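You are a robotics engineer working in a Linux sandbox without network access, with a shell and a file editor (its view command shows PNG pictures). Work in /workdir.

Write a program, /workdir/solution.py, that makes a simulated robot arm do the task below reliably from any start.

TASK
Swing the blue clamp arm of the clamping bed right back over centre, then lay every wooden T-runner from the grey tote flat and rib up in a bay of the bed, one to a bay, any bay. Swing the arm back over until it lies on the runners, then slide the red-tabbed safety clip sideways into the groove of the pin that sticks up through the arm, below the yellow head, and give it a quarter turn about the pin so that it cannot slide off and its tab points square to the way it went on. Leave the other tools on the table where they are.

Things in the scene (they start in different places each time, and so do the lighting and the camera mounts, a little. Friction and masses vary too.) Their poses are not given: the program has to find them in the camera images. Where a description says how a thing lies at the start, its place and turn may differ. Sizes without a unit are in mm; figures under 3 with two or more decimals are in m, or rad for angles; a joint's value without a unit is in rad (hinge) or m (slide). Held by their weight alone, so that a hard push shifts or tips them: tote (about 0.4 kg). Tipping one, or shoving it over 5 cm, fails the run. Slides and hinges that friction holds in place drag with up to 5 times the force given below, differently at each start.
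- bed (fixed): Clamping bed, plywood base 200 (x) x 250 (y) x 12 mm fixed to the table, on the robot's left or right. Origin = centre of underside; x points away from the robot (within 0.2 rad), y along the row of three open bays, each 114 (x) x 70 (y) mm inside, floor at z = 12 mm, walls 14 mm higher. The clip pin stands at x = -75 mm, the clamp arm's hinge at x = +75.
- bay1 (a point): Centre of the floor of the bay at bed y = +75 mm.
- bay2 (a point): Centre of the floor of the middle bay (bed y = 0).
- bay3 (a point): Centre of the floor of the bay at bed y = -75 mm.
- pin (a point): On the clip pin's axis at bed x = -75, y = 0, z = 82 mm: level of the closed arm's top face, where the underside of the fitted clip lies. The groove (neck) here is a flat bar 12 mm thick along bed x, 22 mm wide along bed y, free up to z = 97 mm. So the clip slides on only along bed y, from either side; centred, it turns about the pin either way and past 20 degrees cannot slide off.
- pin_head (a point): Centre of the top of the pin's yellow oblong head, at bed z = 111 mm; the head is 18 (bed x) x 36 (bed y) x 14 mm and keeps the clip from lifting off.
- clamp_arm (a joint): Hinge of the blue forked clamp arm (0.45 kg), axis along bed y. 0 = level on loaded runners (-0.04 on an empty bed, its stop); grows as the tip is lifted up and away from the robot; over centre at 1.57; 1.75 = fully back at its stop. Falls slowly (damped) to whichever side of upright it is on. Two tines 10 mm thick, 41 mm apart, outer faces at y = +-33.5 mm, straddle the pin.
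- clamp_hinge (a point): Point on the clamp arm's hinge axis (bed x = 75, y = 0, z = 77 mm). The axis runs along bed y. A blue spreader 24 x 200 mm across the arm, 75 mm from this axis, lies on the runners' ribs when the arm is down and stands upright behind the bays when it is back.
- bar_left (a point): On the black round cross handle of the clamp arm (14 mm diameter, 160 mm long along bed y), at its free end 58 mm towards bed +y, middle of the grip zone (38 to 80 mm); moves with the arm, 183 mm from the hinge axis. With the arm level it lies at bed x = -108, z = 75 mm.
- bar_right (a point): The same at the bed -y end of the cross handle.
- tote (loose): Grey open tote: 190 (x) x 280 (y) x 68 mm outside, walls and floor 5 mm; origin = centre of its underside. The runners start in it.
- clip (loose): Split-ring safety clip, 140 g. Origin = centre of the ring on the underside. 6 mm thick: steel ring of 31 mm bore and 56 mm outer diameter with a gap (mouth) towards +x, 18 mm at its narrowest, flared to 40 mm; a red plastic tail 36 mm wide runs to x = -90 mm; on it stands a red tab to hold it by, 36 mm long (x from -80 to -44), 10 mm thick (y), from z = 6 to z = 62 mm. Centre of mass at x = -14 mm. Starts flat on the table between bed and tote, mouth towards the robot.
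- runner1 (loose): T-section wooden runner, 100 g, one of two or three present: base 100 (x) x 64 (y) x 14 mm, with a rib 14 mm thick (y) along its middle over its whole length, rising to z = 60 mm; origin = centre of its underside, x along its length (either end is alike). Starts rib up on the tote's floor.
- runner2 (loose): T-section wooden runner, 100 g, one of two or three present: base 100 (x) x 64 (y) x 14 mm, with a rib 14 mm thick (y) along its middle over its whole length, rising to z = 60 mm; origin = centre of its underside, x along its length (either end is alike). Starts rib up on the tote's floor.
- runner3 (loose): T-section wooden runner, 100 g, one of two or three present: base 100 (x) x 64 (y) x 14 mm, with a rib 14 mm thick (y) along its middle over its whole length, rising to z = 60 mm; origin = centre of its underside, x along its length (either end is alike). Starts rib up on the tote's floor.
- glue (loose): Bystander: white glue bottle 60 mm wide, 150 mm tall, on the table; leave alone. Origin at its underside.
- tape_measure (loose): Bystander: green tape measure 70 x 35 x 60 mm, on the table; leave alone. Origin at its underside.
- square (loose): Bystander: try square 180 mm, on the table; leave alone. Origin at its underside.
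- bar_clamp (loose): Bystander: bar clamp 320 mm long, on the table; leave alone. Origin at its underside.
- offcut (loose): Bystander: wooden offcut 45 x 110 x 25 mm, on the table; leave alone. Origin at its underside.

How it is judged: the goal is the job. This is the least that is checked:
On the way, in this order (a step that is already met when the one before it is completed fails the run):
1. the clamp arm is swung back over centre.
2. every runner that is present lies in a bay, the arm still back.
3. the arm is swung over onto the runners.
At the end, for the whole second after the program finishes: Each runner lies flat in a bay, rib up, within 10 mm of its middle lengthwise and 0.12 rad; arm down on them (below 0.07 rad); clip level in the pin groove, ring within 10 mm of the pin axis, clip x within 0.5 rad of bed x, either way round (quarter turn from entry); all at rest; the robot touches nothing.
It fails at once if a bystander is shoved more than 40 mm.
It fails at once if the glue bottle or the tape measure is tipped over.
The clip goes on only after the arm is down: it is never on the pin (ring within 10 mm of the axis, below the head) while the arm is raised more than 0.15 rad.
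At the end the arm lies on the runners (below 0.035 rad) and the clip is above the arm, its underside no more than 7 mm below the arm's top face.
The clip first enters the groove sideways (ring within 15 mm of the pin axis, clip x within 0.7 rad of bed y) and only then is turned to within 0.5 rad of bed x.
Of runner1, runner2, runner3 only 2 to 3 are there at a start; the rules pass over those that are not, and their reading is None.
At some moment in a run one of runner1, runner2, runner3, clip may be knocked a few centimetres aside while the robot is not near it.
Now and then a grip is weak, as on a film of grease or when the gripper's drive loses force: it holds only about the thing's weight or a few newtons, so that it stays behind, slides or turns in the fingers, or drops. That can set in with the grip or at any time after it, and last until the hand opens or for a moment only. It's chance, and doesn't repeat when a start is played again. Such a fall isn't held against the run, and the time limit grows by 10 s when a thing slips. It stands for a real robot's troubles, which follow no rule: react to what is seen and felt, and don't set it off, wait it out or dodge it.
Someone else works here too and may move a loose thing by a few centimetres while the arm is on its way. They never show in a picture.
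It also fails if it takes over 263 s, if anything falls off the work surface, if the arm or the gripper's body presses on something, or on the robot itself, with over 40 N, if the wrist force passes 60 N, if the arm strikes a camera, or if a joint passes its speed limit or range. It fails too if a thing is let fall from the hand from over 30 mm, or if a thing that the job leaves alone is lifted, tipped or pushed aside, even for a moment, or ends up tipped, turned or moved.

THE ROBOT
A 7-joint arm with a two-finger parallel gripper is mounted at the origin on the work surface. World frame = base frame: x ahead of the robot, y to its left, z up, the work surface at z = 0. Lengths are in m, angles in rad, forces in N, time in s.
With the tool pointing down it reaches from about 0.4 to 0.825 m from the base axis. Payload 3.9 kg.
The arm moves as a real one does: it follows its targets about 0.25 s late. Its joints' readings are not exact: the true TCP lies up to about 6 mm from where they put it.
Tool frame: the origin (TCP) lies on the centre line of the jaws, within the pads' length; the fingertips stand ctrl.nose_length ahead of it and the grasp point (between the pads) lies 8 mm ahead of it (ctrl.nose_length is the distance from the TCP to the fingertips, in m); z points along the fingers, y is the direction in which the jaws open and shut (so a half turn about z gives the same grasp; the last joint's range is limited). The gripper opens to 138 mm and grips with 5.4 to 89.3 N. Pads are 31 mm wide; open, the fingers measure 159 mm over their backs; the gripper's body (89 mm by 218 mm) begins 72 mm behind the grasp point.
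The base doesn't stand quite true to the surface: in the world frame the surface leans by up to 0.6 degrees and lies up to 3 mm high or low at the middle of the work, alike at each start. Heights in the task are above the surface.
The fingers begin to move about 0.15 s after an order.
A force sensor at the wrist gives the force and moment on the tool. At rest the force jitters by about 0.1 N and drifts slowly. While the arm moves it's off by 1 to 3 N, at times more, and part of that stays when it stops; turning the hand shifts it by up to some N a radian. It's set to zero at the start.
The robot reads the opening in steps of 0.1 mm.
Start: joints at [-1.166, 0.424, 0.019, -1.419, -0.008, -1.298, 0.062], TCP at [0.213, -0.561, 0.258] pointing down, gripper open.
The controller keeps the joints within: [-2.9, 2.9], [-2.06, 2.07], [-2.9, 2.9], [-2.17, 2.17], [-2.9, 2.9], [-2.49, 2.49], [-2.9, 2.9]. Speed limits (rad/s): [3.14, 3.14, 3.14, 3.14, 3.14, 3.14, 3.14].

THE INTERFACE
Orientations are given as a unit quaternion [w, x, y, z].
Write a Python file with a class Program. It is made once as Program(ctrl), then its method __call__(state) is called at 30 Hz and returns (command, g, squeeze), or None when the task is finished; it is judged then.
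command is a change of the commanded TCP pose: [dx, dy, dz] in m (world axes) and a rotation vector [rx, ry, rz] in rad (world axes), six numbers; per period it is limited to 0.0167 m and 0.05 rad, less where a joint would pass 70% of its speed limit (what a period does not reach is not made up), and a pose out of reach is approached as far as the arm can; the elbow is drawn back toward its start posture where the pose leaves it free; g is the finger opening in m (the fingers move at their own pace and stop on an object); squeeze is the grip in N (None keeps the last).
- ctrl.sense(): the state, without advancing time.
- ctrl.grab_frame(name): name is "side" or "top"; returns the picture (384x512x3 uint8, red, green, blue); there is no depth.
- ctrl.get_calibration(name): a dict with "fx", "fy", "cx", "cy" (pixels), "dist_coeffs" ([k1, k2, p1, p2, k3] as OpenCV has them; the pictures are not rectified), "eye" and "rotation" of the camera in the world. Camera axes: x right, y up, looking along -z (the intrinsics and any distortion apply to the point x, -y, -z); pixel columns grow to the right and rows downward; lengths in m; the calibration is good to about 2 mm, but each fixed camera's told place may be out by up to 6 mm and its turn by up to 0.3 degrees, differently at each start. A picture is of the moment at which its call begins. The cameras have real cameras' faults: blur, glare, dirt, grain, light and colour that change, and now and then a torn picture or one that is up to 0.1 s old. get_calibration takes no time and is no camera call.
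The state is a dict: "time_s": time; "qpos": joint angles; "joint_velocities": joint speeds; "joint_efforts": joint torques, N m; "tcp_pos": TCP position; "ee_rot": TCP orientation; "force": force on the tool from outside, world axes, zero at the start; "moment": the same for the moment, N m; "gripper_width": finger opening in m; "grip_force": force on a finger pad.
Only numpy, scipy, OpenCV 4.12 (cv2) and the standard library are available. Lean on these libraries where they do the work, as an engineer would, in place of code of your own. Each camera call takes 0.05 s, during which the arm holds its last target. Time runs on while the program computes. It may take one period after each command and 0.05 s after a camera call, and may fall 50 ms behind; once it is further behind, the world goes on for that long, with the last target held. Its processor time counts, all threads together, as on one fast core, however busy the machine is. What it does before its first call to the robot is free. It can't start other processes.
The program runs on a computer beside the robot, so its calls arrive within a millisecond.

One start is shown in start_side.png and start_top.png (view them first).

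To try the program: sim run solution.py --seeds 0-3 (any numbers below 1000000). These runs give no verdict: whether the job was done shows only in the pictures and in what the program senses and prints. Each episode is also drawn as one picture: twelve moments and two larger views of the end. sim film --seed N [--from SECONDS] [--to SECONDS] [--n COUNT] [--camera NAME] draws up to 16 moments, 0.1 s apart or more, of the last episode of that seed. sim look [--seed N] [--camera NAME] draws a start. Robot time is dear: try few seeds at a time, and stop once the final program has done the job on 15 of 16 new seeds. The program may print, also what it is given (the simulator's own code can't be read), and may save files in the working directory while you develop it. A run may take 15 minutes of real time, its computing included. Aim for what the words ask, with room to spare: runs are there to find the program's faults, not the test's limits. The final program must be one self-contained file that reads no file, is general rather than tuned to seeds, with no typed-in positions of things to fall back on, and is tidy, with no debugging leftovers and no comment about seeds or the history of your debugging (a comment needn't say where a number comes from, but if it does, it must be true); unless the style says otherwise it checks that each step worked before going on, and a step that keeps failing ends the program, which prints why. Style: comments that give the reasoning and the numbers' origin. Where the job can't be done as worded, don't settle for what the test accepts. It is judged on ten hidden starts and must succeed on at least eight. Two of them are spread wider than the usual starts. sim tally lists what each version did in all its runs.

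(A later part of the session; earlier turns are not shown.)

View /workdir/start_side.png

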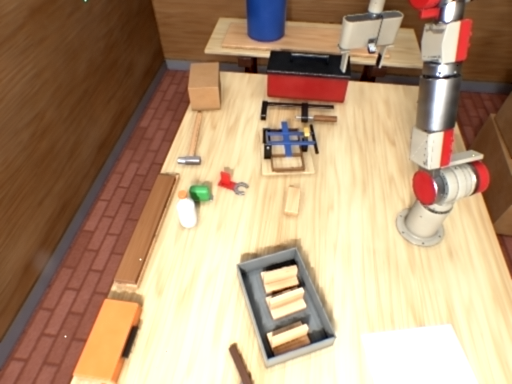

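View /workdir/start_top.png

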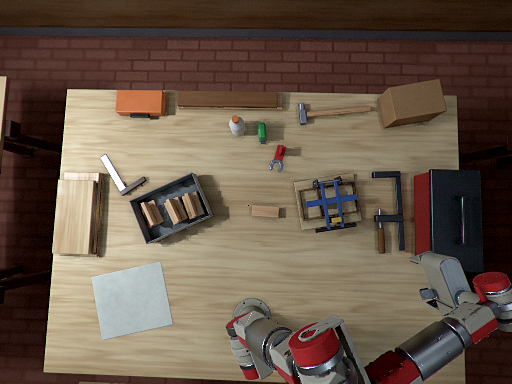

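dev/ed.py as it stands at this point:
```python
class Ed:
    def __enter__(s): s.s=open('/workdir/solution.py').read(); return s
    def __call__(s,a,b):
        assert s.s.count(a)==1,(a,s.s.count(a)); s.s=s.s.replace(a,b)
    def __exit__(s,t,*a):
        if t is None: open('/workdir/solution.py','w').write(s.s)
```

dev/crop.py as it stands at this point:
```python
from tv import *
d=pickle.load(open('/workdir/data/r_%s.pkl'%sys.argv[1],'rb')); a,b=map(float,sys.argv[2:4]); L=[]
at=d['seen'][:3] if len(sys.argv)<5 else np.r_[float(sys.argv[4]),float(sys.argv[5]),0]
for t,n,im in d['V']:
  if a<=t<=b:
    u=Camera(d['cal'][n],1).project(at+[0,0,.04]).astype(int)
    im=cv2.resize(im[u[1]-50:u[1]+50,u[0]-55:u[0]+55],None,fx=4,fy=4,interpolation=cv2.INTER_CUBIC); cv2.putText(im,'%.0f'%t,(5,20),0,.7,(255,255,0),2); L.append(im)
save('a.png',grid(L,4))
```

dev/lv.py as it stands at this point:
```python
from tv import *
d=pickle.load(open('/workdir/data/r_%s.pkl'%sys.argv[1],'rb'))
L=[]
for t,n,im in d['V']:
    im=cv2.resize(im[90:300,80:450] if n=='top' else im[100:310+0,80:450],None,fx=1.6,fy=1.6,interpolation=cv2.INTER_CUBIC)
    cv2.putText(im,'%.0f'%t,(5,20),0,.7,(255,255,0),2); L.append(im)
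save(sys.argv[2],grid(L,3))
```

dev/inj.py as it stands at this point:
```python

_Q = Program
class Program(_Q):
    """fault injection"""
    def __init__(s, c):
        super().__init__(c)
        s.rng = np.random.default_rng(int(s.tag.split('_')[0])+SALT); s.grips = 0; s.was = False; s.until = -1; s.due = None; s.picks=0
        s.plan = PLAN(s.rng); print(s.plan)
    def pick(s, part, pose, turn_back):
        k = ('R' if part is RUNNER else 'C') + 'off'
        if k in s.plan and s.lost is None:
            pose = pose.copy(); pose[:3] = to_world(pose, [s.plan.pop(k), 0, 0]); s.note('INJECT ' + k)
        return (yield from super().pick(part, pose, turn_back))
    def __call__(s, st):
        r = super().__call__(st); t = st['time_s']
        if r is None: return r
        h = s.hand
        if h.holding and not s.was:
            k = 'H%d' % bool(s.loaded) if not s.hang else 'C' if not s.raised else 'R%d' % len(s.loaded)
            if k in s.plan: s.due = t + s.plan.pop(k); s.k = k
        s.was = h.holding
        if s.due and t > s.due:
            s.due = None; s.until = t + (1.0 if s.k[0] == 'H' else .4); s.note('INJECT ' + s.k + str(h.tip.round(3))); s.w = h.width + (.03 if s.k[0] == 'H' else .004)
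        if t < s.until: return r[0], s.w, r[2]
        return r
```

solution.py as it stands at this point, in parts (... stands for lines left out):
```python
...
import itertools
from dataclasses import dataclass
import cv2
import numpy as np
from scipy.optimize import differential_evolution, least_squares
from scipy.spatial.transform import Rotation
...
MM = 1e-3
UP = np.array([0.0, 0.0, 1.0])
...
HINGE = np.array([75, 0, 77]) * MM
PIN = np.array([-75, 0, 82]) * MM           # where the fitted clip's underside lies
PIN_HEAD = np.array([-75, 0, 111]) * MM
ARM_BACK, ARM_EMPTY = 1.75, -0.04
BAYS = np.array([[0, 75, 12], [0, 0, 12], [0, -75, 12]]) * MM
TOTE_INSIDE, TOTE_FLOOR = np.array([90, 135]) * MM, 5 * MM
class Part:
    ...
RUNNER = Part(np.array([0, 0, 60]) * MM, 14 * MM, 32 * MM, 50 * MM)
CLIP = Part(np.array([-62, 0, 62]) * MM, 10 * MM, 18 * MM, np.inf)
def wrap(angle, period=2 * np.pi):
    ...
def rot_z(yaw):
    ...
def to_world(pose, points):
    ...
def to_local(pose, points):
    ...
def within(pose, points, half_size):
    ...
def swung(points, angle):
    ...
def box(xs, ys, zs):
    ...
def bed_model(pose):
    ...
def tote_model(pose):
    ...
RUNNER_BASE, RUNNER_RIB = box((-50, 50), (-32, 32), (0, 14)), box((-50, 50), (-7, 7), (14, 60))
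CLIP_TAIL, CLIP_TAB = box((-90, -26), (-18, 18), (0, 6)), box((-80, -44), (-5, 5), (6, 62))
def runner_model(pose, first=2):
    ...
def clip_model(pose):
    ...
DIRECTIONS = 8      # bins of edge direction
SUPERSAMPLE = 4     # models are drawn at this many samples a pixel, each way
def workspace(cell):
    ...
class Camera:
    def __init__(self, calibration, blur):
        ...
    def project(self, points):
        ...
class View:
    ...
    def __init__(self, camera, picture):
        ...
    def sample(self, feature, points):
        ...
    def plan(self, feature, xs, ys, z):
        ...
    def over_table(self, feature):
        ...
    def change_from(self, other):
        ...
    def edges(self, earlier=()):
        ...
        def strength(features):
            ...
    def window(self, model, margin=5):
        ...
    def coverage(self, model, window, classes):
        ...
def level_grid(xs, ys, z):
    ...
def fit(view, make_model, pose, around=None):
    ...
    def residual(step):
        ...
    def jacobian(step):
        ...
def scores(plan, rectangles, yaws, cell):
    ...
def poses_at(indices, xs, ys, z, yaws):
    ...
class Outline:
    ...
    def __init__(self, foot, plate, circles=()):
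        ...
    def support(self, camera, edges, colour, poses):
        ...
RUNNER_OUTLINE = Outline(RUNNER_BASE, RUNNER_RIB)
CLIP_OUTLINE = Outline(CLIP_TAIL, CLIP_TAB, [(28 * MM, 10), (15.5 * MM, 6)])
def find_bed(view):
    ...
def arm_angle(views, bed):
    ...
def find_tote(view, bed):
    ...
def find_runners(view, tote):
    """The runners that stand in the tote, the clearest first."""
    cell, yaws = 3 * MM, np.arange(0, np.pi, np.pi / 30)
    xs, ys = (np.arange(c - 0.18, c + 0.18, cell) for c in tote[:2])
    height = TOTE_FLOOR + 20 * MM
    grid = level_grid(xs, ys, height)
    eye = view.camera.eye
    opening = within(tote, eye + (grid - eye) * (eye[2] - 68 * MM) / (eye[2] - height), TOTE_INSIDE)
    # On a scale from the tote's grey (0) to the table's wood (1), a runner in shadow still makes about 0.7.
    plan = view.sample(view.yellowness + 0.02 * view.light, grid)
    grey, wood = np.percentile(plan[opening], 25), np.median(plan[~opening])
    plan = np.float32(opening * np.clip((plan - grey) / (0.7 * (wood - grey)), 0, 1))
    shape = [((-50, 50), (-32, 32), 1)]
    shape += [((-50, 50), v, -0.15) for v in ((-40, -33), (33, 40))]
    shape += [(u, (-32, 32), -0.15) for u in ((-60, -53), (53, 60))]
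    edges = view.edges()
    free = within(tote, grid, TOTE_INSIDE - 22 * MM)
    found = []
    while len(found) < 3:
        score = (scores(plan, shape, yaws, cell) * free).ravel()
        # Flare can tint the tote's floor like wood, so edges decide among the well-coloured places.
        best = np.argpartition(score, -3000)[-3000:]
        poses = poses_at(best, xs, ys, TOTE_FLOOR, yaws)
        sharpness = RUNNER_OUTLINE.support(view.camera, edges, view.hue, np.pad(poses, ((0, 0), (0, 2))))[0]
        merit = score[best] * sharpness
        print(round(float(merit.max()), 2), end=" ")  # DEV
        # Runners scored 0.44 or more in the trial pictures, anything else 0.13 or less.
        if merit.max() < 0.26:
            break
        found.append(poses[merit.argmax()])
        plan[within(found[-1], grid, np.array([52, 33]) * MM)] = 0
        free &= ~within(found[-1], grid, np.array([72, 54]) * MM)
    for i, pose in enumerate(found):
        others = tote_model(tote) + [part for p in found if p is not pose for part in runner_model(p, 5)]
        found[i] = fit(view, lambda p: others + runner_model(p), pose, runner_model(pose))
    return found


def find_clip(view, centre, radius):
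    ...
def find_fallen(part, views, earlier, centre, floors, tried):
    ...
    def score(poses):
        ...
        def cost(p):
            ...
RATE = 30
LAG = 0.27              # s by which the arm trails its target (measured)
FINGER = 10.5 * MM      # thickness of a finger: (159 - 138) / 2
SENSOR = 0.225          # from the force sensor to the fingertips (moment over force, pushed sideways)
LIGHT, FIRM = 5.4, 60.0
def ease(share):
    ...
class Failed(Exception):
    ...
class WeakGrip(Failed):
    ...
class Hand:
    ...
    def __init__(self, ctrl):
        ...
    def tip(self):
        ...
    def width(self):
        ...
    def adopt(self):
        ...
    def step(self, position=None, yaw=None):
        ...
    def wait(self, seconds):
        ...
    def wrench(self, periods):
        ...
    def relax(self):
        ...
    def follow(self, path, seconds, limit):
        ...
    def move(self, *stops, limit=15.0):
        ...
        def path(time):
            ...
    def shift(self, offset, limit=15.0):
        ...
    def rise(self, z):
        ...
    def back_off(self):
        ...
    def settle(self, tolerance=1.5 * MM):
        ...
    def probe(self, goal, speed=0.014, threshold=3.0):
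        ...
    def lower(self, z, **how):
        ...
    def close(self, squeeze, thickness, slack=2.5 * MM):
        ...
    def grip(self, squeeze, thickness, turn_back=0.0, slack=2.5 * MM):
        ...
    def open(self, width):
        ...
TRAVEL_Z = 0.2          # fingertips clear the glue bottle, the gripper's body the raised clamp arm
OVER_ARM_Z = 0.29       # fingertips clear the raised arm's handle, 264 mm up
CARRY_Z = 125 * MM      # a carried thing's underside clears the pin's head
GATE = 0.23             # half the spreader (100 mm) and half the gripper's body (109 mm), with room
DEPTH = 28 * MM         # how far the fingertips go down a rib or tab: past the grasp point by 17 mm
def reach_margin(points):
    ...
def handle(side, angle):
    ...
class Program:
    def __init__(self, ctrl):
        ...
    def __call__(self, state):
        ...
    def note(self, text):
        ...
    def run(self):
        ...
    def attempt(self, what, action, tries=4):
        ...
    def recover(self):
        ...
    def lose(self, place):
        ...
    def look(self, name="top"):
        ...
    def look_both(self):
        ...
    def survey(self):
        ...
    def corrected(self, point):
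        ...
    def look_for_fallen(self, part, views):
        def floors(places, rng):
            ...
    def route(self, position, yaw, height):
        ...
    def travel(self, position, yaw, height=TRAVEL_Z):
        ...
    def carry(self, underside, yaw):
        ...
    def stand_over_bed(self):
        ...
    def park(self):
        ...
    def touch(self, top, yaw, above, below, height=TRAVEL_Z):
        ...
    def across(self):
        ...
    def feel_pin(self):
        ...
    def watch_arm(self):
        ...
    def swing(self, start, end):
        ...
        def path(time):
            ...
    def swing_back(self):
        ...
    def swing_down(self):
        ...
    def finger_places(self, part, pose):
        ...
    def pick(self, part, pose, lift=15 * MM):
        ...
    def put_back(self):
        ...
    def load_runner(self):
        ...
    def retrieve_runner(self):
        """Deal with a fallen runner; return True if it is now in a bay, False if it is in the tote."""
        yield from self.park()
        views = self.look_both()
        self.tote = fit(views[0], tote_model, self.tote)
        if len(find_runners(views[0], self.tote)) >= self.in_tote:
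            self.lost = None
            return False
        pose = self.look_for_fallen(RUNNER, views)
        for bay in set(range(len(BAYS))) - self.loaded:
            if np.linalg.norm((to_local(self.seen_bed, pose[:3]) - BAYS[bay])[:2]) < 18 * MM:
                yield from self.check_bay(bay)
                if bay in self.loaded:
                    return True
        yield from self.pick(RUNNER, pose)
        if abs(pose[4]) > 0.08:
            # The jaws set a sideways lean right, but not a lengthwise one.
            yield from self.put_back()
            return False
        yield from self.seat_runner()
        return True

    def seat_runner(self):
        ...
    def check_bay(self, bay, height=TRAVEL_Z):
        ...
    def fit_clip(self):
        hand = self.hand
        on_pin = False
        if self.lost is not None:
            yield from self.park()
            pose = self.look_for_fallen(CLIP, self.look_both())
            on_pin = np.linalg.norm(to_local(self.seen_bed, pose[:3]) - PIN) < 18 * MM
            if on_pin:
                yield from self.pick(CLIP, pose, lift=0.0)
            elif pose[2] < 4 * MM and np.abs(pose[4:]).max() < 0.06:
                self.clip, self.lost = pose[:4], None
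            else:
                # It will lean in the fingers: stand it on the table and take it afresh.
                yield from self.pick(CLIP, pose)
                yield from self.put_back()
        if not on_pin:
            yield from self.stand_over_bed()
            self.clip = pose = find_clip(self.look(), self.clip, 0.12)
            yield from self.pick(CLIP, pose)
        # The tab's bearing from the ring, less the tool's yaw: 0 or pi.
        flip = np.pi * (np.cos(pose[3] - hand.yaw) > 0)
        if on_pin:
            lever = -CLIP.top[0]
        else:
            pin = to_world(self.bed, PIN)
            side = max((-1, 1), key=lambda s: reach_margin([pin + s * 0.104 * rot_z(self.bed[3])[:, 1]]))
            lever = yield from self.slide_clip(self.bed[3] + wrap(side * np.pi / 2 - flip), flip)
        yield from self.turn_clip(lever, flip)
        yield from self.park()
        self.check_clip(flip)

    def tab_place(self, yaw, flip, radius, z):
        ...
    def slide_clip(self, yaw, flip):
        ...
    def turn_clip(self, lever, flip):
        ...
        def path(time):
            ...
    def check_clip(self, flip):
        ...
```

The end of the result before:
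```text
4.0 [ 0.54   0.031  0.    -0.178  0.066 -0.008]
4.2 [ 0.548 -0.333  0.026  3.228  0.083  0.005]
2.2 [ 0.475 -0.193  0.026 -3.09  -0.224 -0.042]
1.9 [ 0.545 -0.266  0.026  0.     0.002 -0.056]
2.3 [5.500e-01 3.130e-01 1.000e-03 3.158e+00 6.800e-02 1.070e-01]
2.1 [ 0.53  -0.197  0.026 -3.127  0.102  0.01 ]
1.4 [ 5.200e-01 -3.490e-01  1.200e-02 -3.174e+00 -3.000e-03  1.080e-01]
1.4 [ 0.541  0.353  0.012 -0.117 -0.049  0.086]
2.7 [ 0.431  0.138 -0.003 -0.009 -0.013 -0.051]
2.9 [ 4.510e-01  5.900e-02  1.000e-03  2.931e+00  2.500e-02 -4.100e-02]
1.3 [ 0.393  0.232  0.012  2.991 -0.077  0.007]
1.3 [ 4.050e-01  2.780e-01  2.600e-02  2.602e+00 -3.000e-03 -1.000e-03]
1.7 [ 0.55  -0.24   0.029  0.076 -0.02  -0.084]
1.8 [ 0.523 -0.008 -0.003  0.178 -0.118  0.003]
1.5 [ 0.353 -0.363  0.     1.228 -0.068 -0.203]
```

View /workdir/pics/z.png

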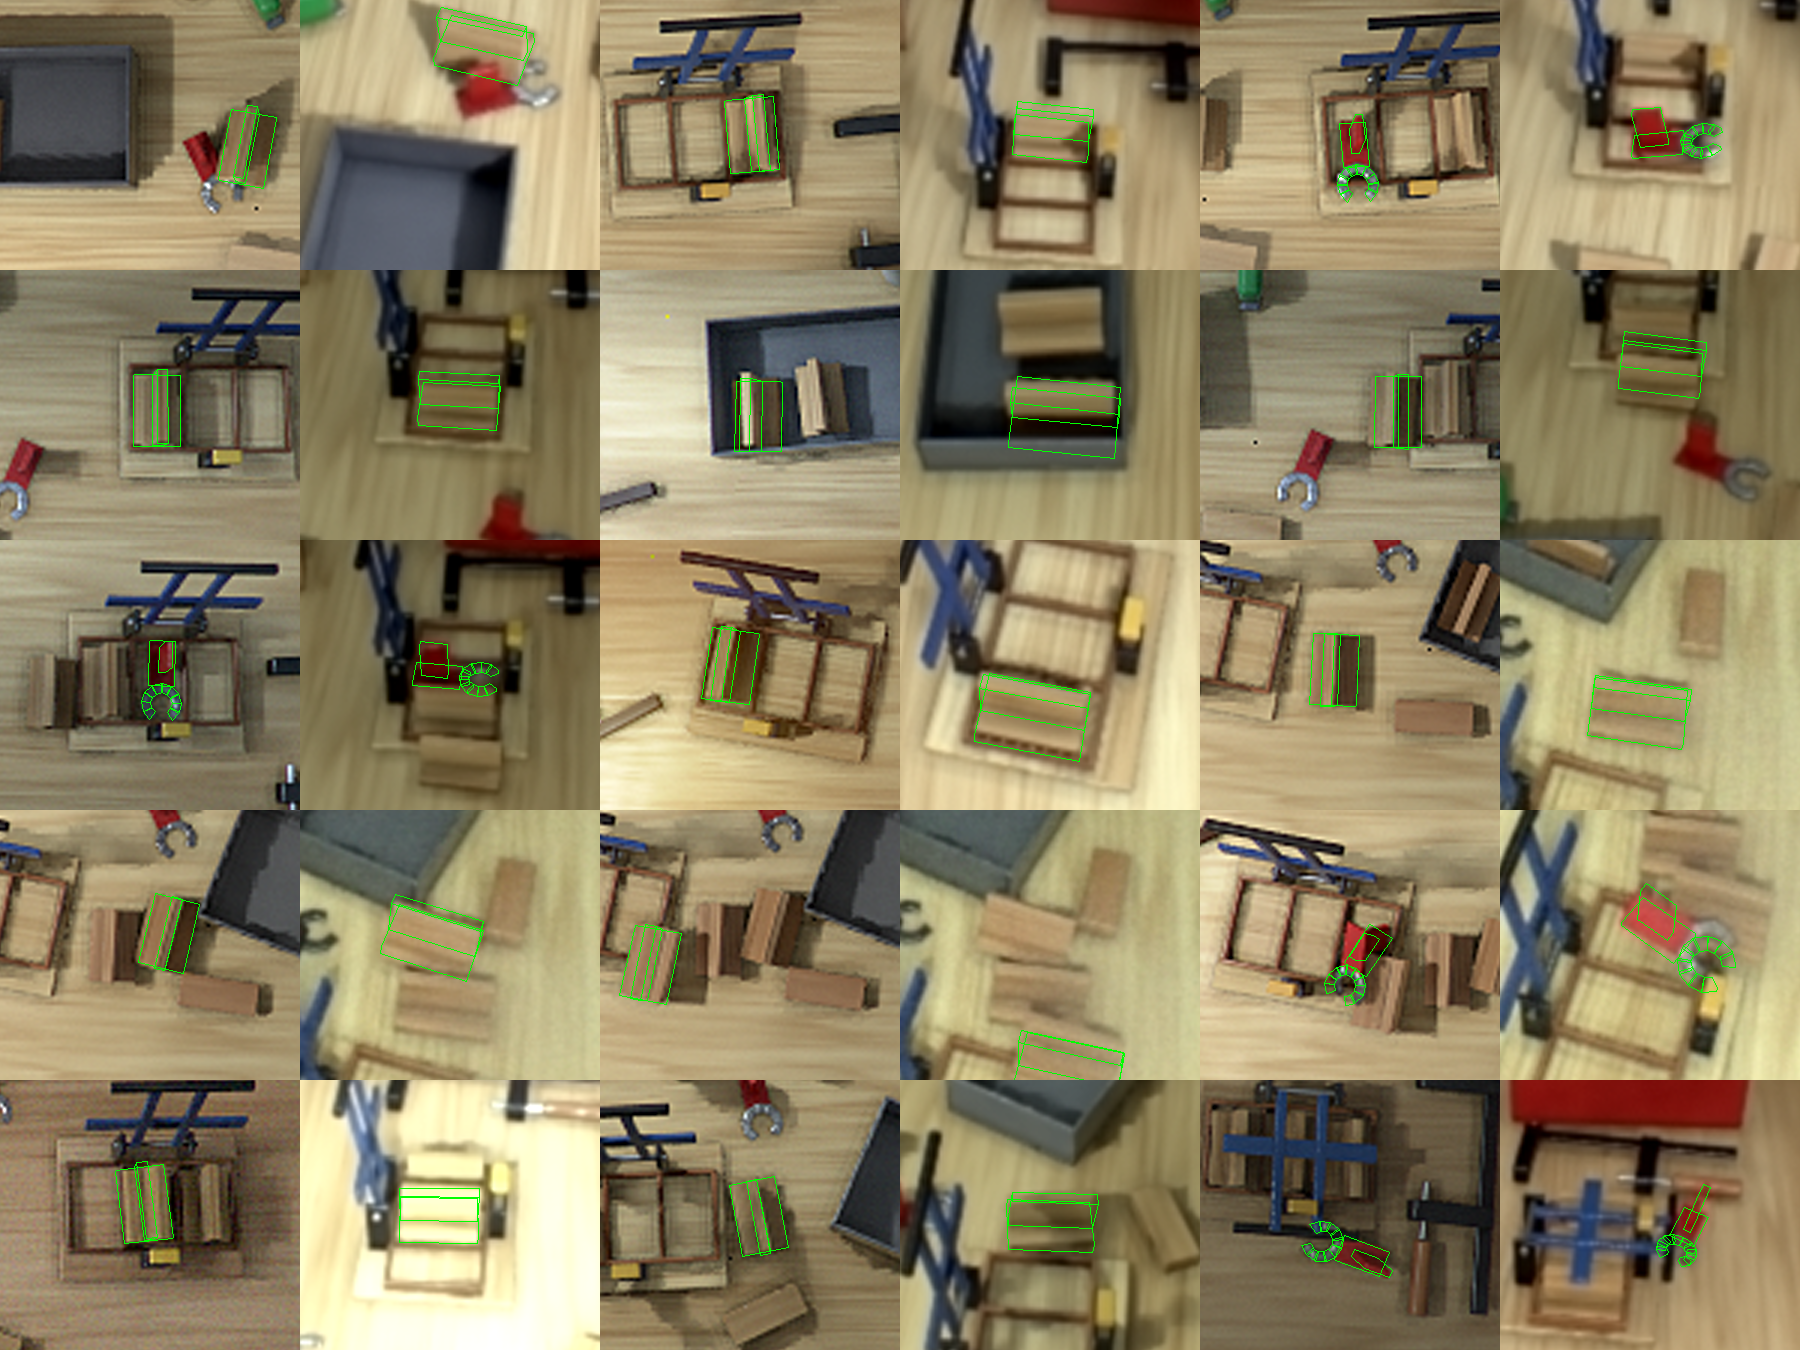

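```bash
cd /workdir/dev; python3 - <<'E'
from ed import Ed
with Ed() as rep:
    rep('''        print(round(float(merit.max()), 2), end=" ")  # DEV\n''','')
    rep("abs(pose[4]) > 0.08","abs(pose[4]) > 0.15")
    rep('''            pin = to_world(self.bed, PIN)
            side = max((-1, 1), key=lambda s: reach_margin([pin + s * 0.104 * rot_z(self.bed[3])[:, 1]]))
''','''            # Enter from the side it is brought from, unless that is too close to the robot's base.
            side = -np.sign(self.bed[1])
            if reach_margin(to_world(self.bed, [PIN + [0, side * 0.11, 0]])) < 0:
                side = -side
''')
E
sed -i 's/def pick(s, part, pose, turn_back)/def pick(s, part, pose, **kw)/; s/super().pick(part, pose, turn_back)/super().pick(part, pose, **kw)/' inj.py
mkinj(){ (cat ../solution.py dbg.py; echo "SALT=$2"; echo "PLAN=lambda r: $3"; cat inj.py) > $1; }
mkinj i1.py 0 "{'Roff':r.choice([-.025,.024]),'H1':r.uniform(3,5),'Coff':r.choice([-.02,.02])}"
mkinj i2.py 0 "{'R0':r.uniform(.9,1.6),'R1':r.uniform(3.2,4.5)}"
cd ..; sim run dev/i1.py --seeds 34-35 > dev/o1 & sim run dev/i2.py --seeds 36-37 > dev/o2; wait; cat dev/o1 dev/o2
```

```text
seed 34: ran (178.89 s, 4.06 s of it while the program computed)
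  peaks (forces smoothed over 0.04 s; joint_speed as a share of its limit): {'wrist_N': 17.62, 'joint_speed': 0.55}
  printed:
    tag 39694_5052
    {'Roff': np.float64(0.024), 'H1': 4.57215488995486, 'Coff': np.float64(0.02)}
      20.3 s  bed at [ 0.446  0.31  -0.001  0.062], [-0.2 -0.3 -0.7] mm from where it was seen
      31.3 s  arm back
      33.7 s  INJECT Roff
      50.0 s  the runner rests 78 mm high, at [ 68. -29.] mm
      57.3 s  the runner rests 14 mm high, at [77.  2.] mm
      65.4 s  bay 1: rib +0.5 mm
      91.5 s  bay 2: rib +0.0 mm
     110.8 s  arm down, at -0.002 rad
     114.6 s  INJECT Coff
     131.2 s  trying to fit the clip: it does not come down level on the arm: it sits askew in the fingers
     157.8 s  clip on the tine -1.4 mm
     163.8 s  ring against the neck, 66.6 mm from the grip
     176.9 s  100% of the locked clip's tail shows red
     176.9 s  done
seed 35: ran (231.42 s, 5.28 s of it while the program computed)
  peaks (forces smoothed over 0.04 s; joint_speed as a share of its limit): {'wrist_N': 20.62, 'joint_speed': 0.47}; upsets: ['clip was moved 22 mm at 5.9 s']
  printed:
    tag 41564_3769
    {'Roff': np.float64(0.024), 'H1': 4.256938114582654, 'Coff': np.float64(0.02)}
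      19.3 s  bed at [ 0.519 -0.201 -0.005  0.178], [-3.8 -0.6 -4.9] mm from where it was seen
      30.3 s  arm back
      33.6 s  INJECT Roff
      44.3 s  the grip went weak: gripping again
      47.3 s  the grip went weak: gripping again
      63.2 s  the runner rests 13 mm high, at [-51.  28.] mm
      66.1 s  the runner rests 13 mm high, at [-81.  31.] mm
      68.9 s  the runner rests 13 mm high, at [-76.  31.] mm
      71.8 s  the runner rests 12 mm high, at [-77. -34.] mm
      74.8 s  the runner rests 12 mm high, at [-86. -29.] mm
      77.9 s  the runner rests 12 mm high, at [-8. 22.] mm
      81.5 s  the runner rests 12 mm high, at [-28.  10.] mm
      83.9 s  trying to load a runner: it does not go into the bay
     115.7 s  the runner rests 13 mm high, at [-39.   7.] mm
     123.5 s  bay 3: rib -0.8 mm
     147.9 s  bay 2: rib +0.0 mm
     168.0 s  arm down, at -0.009 rad
     171.0 s  INJECT Coff
     187.2 s  trying to fit the clip: it does not come down level on the arm: it sits askew in the fingers
     213.1 s  clip on the tine -0.8 mm
     219.1 s  ring against the neck, 65.5 mm from the grip
     229.5 s  100% of the locked clip's tail shows red
     229.5 s  done
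seed 34 drawn, picture: /workdir/pics/film_37_34.png
seed 35 drawn, picture: /workdir/pics/film_37_35.png
2 run
seed 36: stopped at 263.01 s: out of time (263.01 s, 17.89 s of it while the program computed)
  peaks (forces smoothed over 0.04 s; joint_speed as a share of its limit): {'wrist_N': 19.93, 'joint_speed': 0.44}; upsets: ['runner2 knocked at 53.7 s']
  printed:
    tag 41784_1513
    {'R0': 1.495404766173337, 'R1': 4.134813556137554}
      21.1 s  bed at [ 0.527  0.288 -0.001 -0.037], [-0.1 -1.8 -0.9] mm from where it was seen
      32.0 s  arm back
      47.1 s  INJECT R0[ 0.571 -0.018  0.16 ]
      47.8 s  trying to load a runner: it slipped out of the fingers
      53.6 s  it seems to lie at [513.  72.   0.] mm, leaning 0.10 rad
      63.9 s  trying to load a runner: it is not where it was seen
      69.6 s  it seems to lie at [510.  60.  -1.] mm, leaning 0.08 rad
      80.8 s  trying to load a runner: a finger came down on something
      86.4 s  it seems to lie at [494.  13.  -0.] mm, leaning 0.06 rad
      96.7 s  trying to load a runner: it is not where it was seen
     102.1 s  it seems to lie at [496.  29.  -0.] mm, leaning 0.01 rad
     112.8 s  trying to load a runner: a finger came down on something
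     118.2 s  it seems to lie at [481.  57.   0.] mm, leaning 0.01 rad
     138.0 s  the runner rests 16 mm high, at [64.  3.] mm
     146.0 s  bay 1: rib +0.4 mm
     163.4 s  INJECT R1[0.528 0.291 0.15 ]
     164.1 s  trying to load a runner: it slipped out of the fingers
     170.4 s  it seems to lie at [517. 273.  23.] mm, leaning 0.08 rad
     196.4 s  bay 2: rib -0.1 mm
     222.1 s  bay 3: rib -0.5 mm
     239.6 s  arm down, at -0.003 rad
     259.1 s  clip on the tine -1.6 mm
seed 37: stopped at 273.01 s: out of time (273.01 s, 9.27 s of it while the program computed)
  peaks (forces smoothed over 0.04 s; joint_speed as a share of its limit): {'wrist_N': 19.46, 'joint_speed': 0.41}
  printed:
    tag 43061_4540
    {'R0': 1.5967818094906159, 'R1': 3.3044454034179327}
      18.8 s  bed at [ 0.499 -0.34  -0.006  0.084], [-7.3 -1.4 -6.3] mm from where it was seen
      30.1 s  arm back
      46.0 s  INJECT R0[0.491 0.292 0.155]
      46.7 s  trying to load a runner: it slipped out of the fingers
      83.0 s  bay 3: rib -0.9 mm
      99.8 s  INJECT R1[ 0.486 -0.298  0.156]
     100.5 s  trying to load a runner: it slipped out of the fingers
     124.9 s  the runner rests 64 mm high, at [-3.  1.] mm
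     127.2 s  the runner rests 64 mm high, at [-26.  -8.] mm
     130.8 s  the runner rests 64 mm high, at [-15.  -8.] mm
     134.4 s  the runner rests 64 mm high, at [-17.  -5.] mm
     138.0 s  the runner rests 64 mm high, at [-20.  -3.] mm
     141.6 s  the runner rests 64 mm high, at [-25.   8.] mm
     145.2 s  the runner rests 64 mm high, at [-25.   4.] mm
     147.4 s  trying to load a runner: it does not go into the bay
     176.1 s  the runner rests 64 mm high, at [-4. -7.] mm
     178.5 s  the runner rests 64 mm high, at [-16.  14.] mm
     180.8 s  the runner rests 64 mm high, at [-9.  0.] mm
     184.3 s  the runner rests 64 mm high, at [-12.   3.] mm
     187.9 s  the runner rests 64 mm high, at [-12.   0.] mm
     191.5 s  the runner rests 64 mm high, at [-17.   1.] mm
     195.1 s  the runner rests 64 mm high, at [-23.   2.] mm
     197.3 s  trying to load a runner: it does not go into the bay
     226.1 s  the runner rests 64 mm high, at [-0. -2.] mm
     228.4 s  the runner rests 64 mm high, at [-23.  -3.] mm
     232.0 s  the runner rests 64 mm high, at [-15.  -1.] mm
     235.6 s  the runner rests 64 mm high, at [-10.   3.] mm
     239.2 s  the runner rests 64 mm high, at [-5. -6.] mm
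     242.7 s  the runner rests 64 mm high, at [-14.  -4.] mm
     246.4 s  the runner rests 64 mm high, at [-9. 10.] mm
     247.3 s  trying to load a runner: it does not go into the bay
seed 36 drawn, picture: /workdir/pics/film_38_36.png
seed 37 drawn, picture: /workdir/pics/film_38_37.png
2 run
```

```bash
cd /workdir/dev; python3 crop.py 41784_1513 40 120 .53 0; cp ../pics/a.png ../pics/b.png; python3 lv.py 43061_4540 a.png; python3 -c "
import cv2; i=cv2.imread('../pics/a.png'); cv2.imwrite('../pics/a.png',i[:336*5])"
```

View /workdir/pics/b.png

View /workdir/pics/a.png

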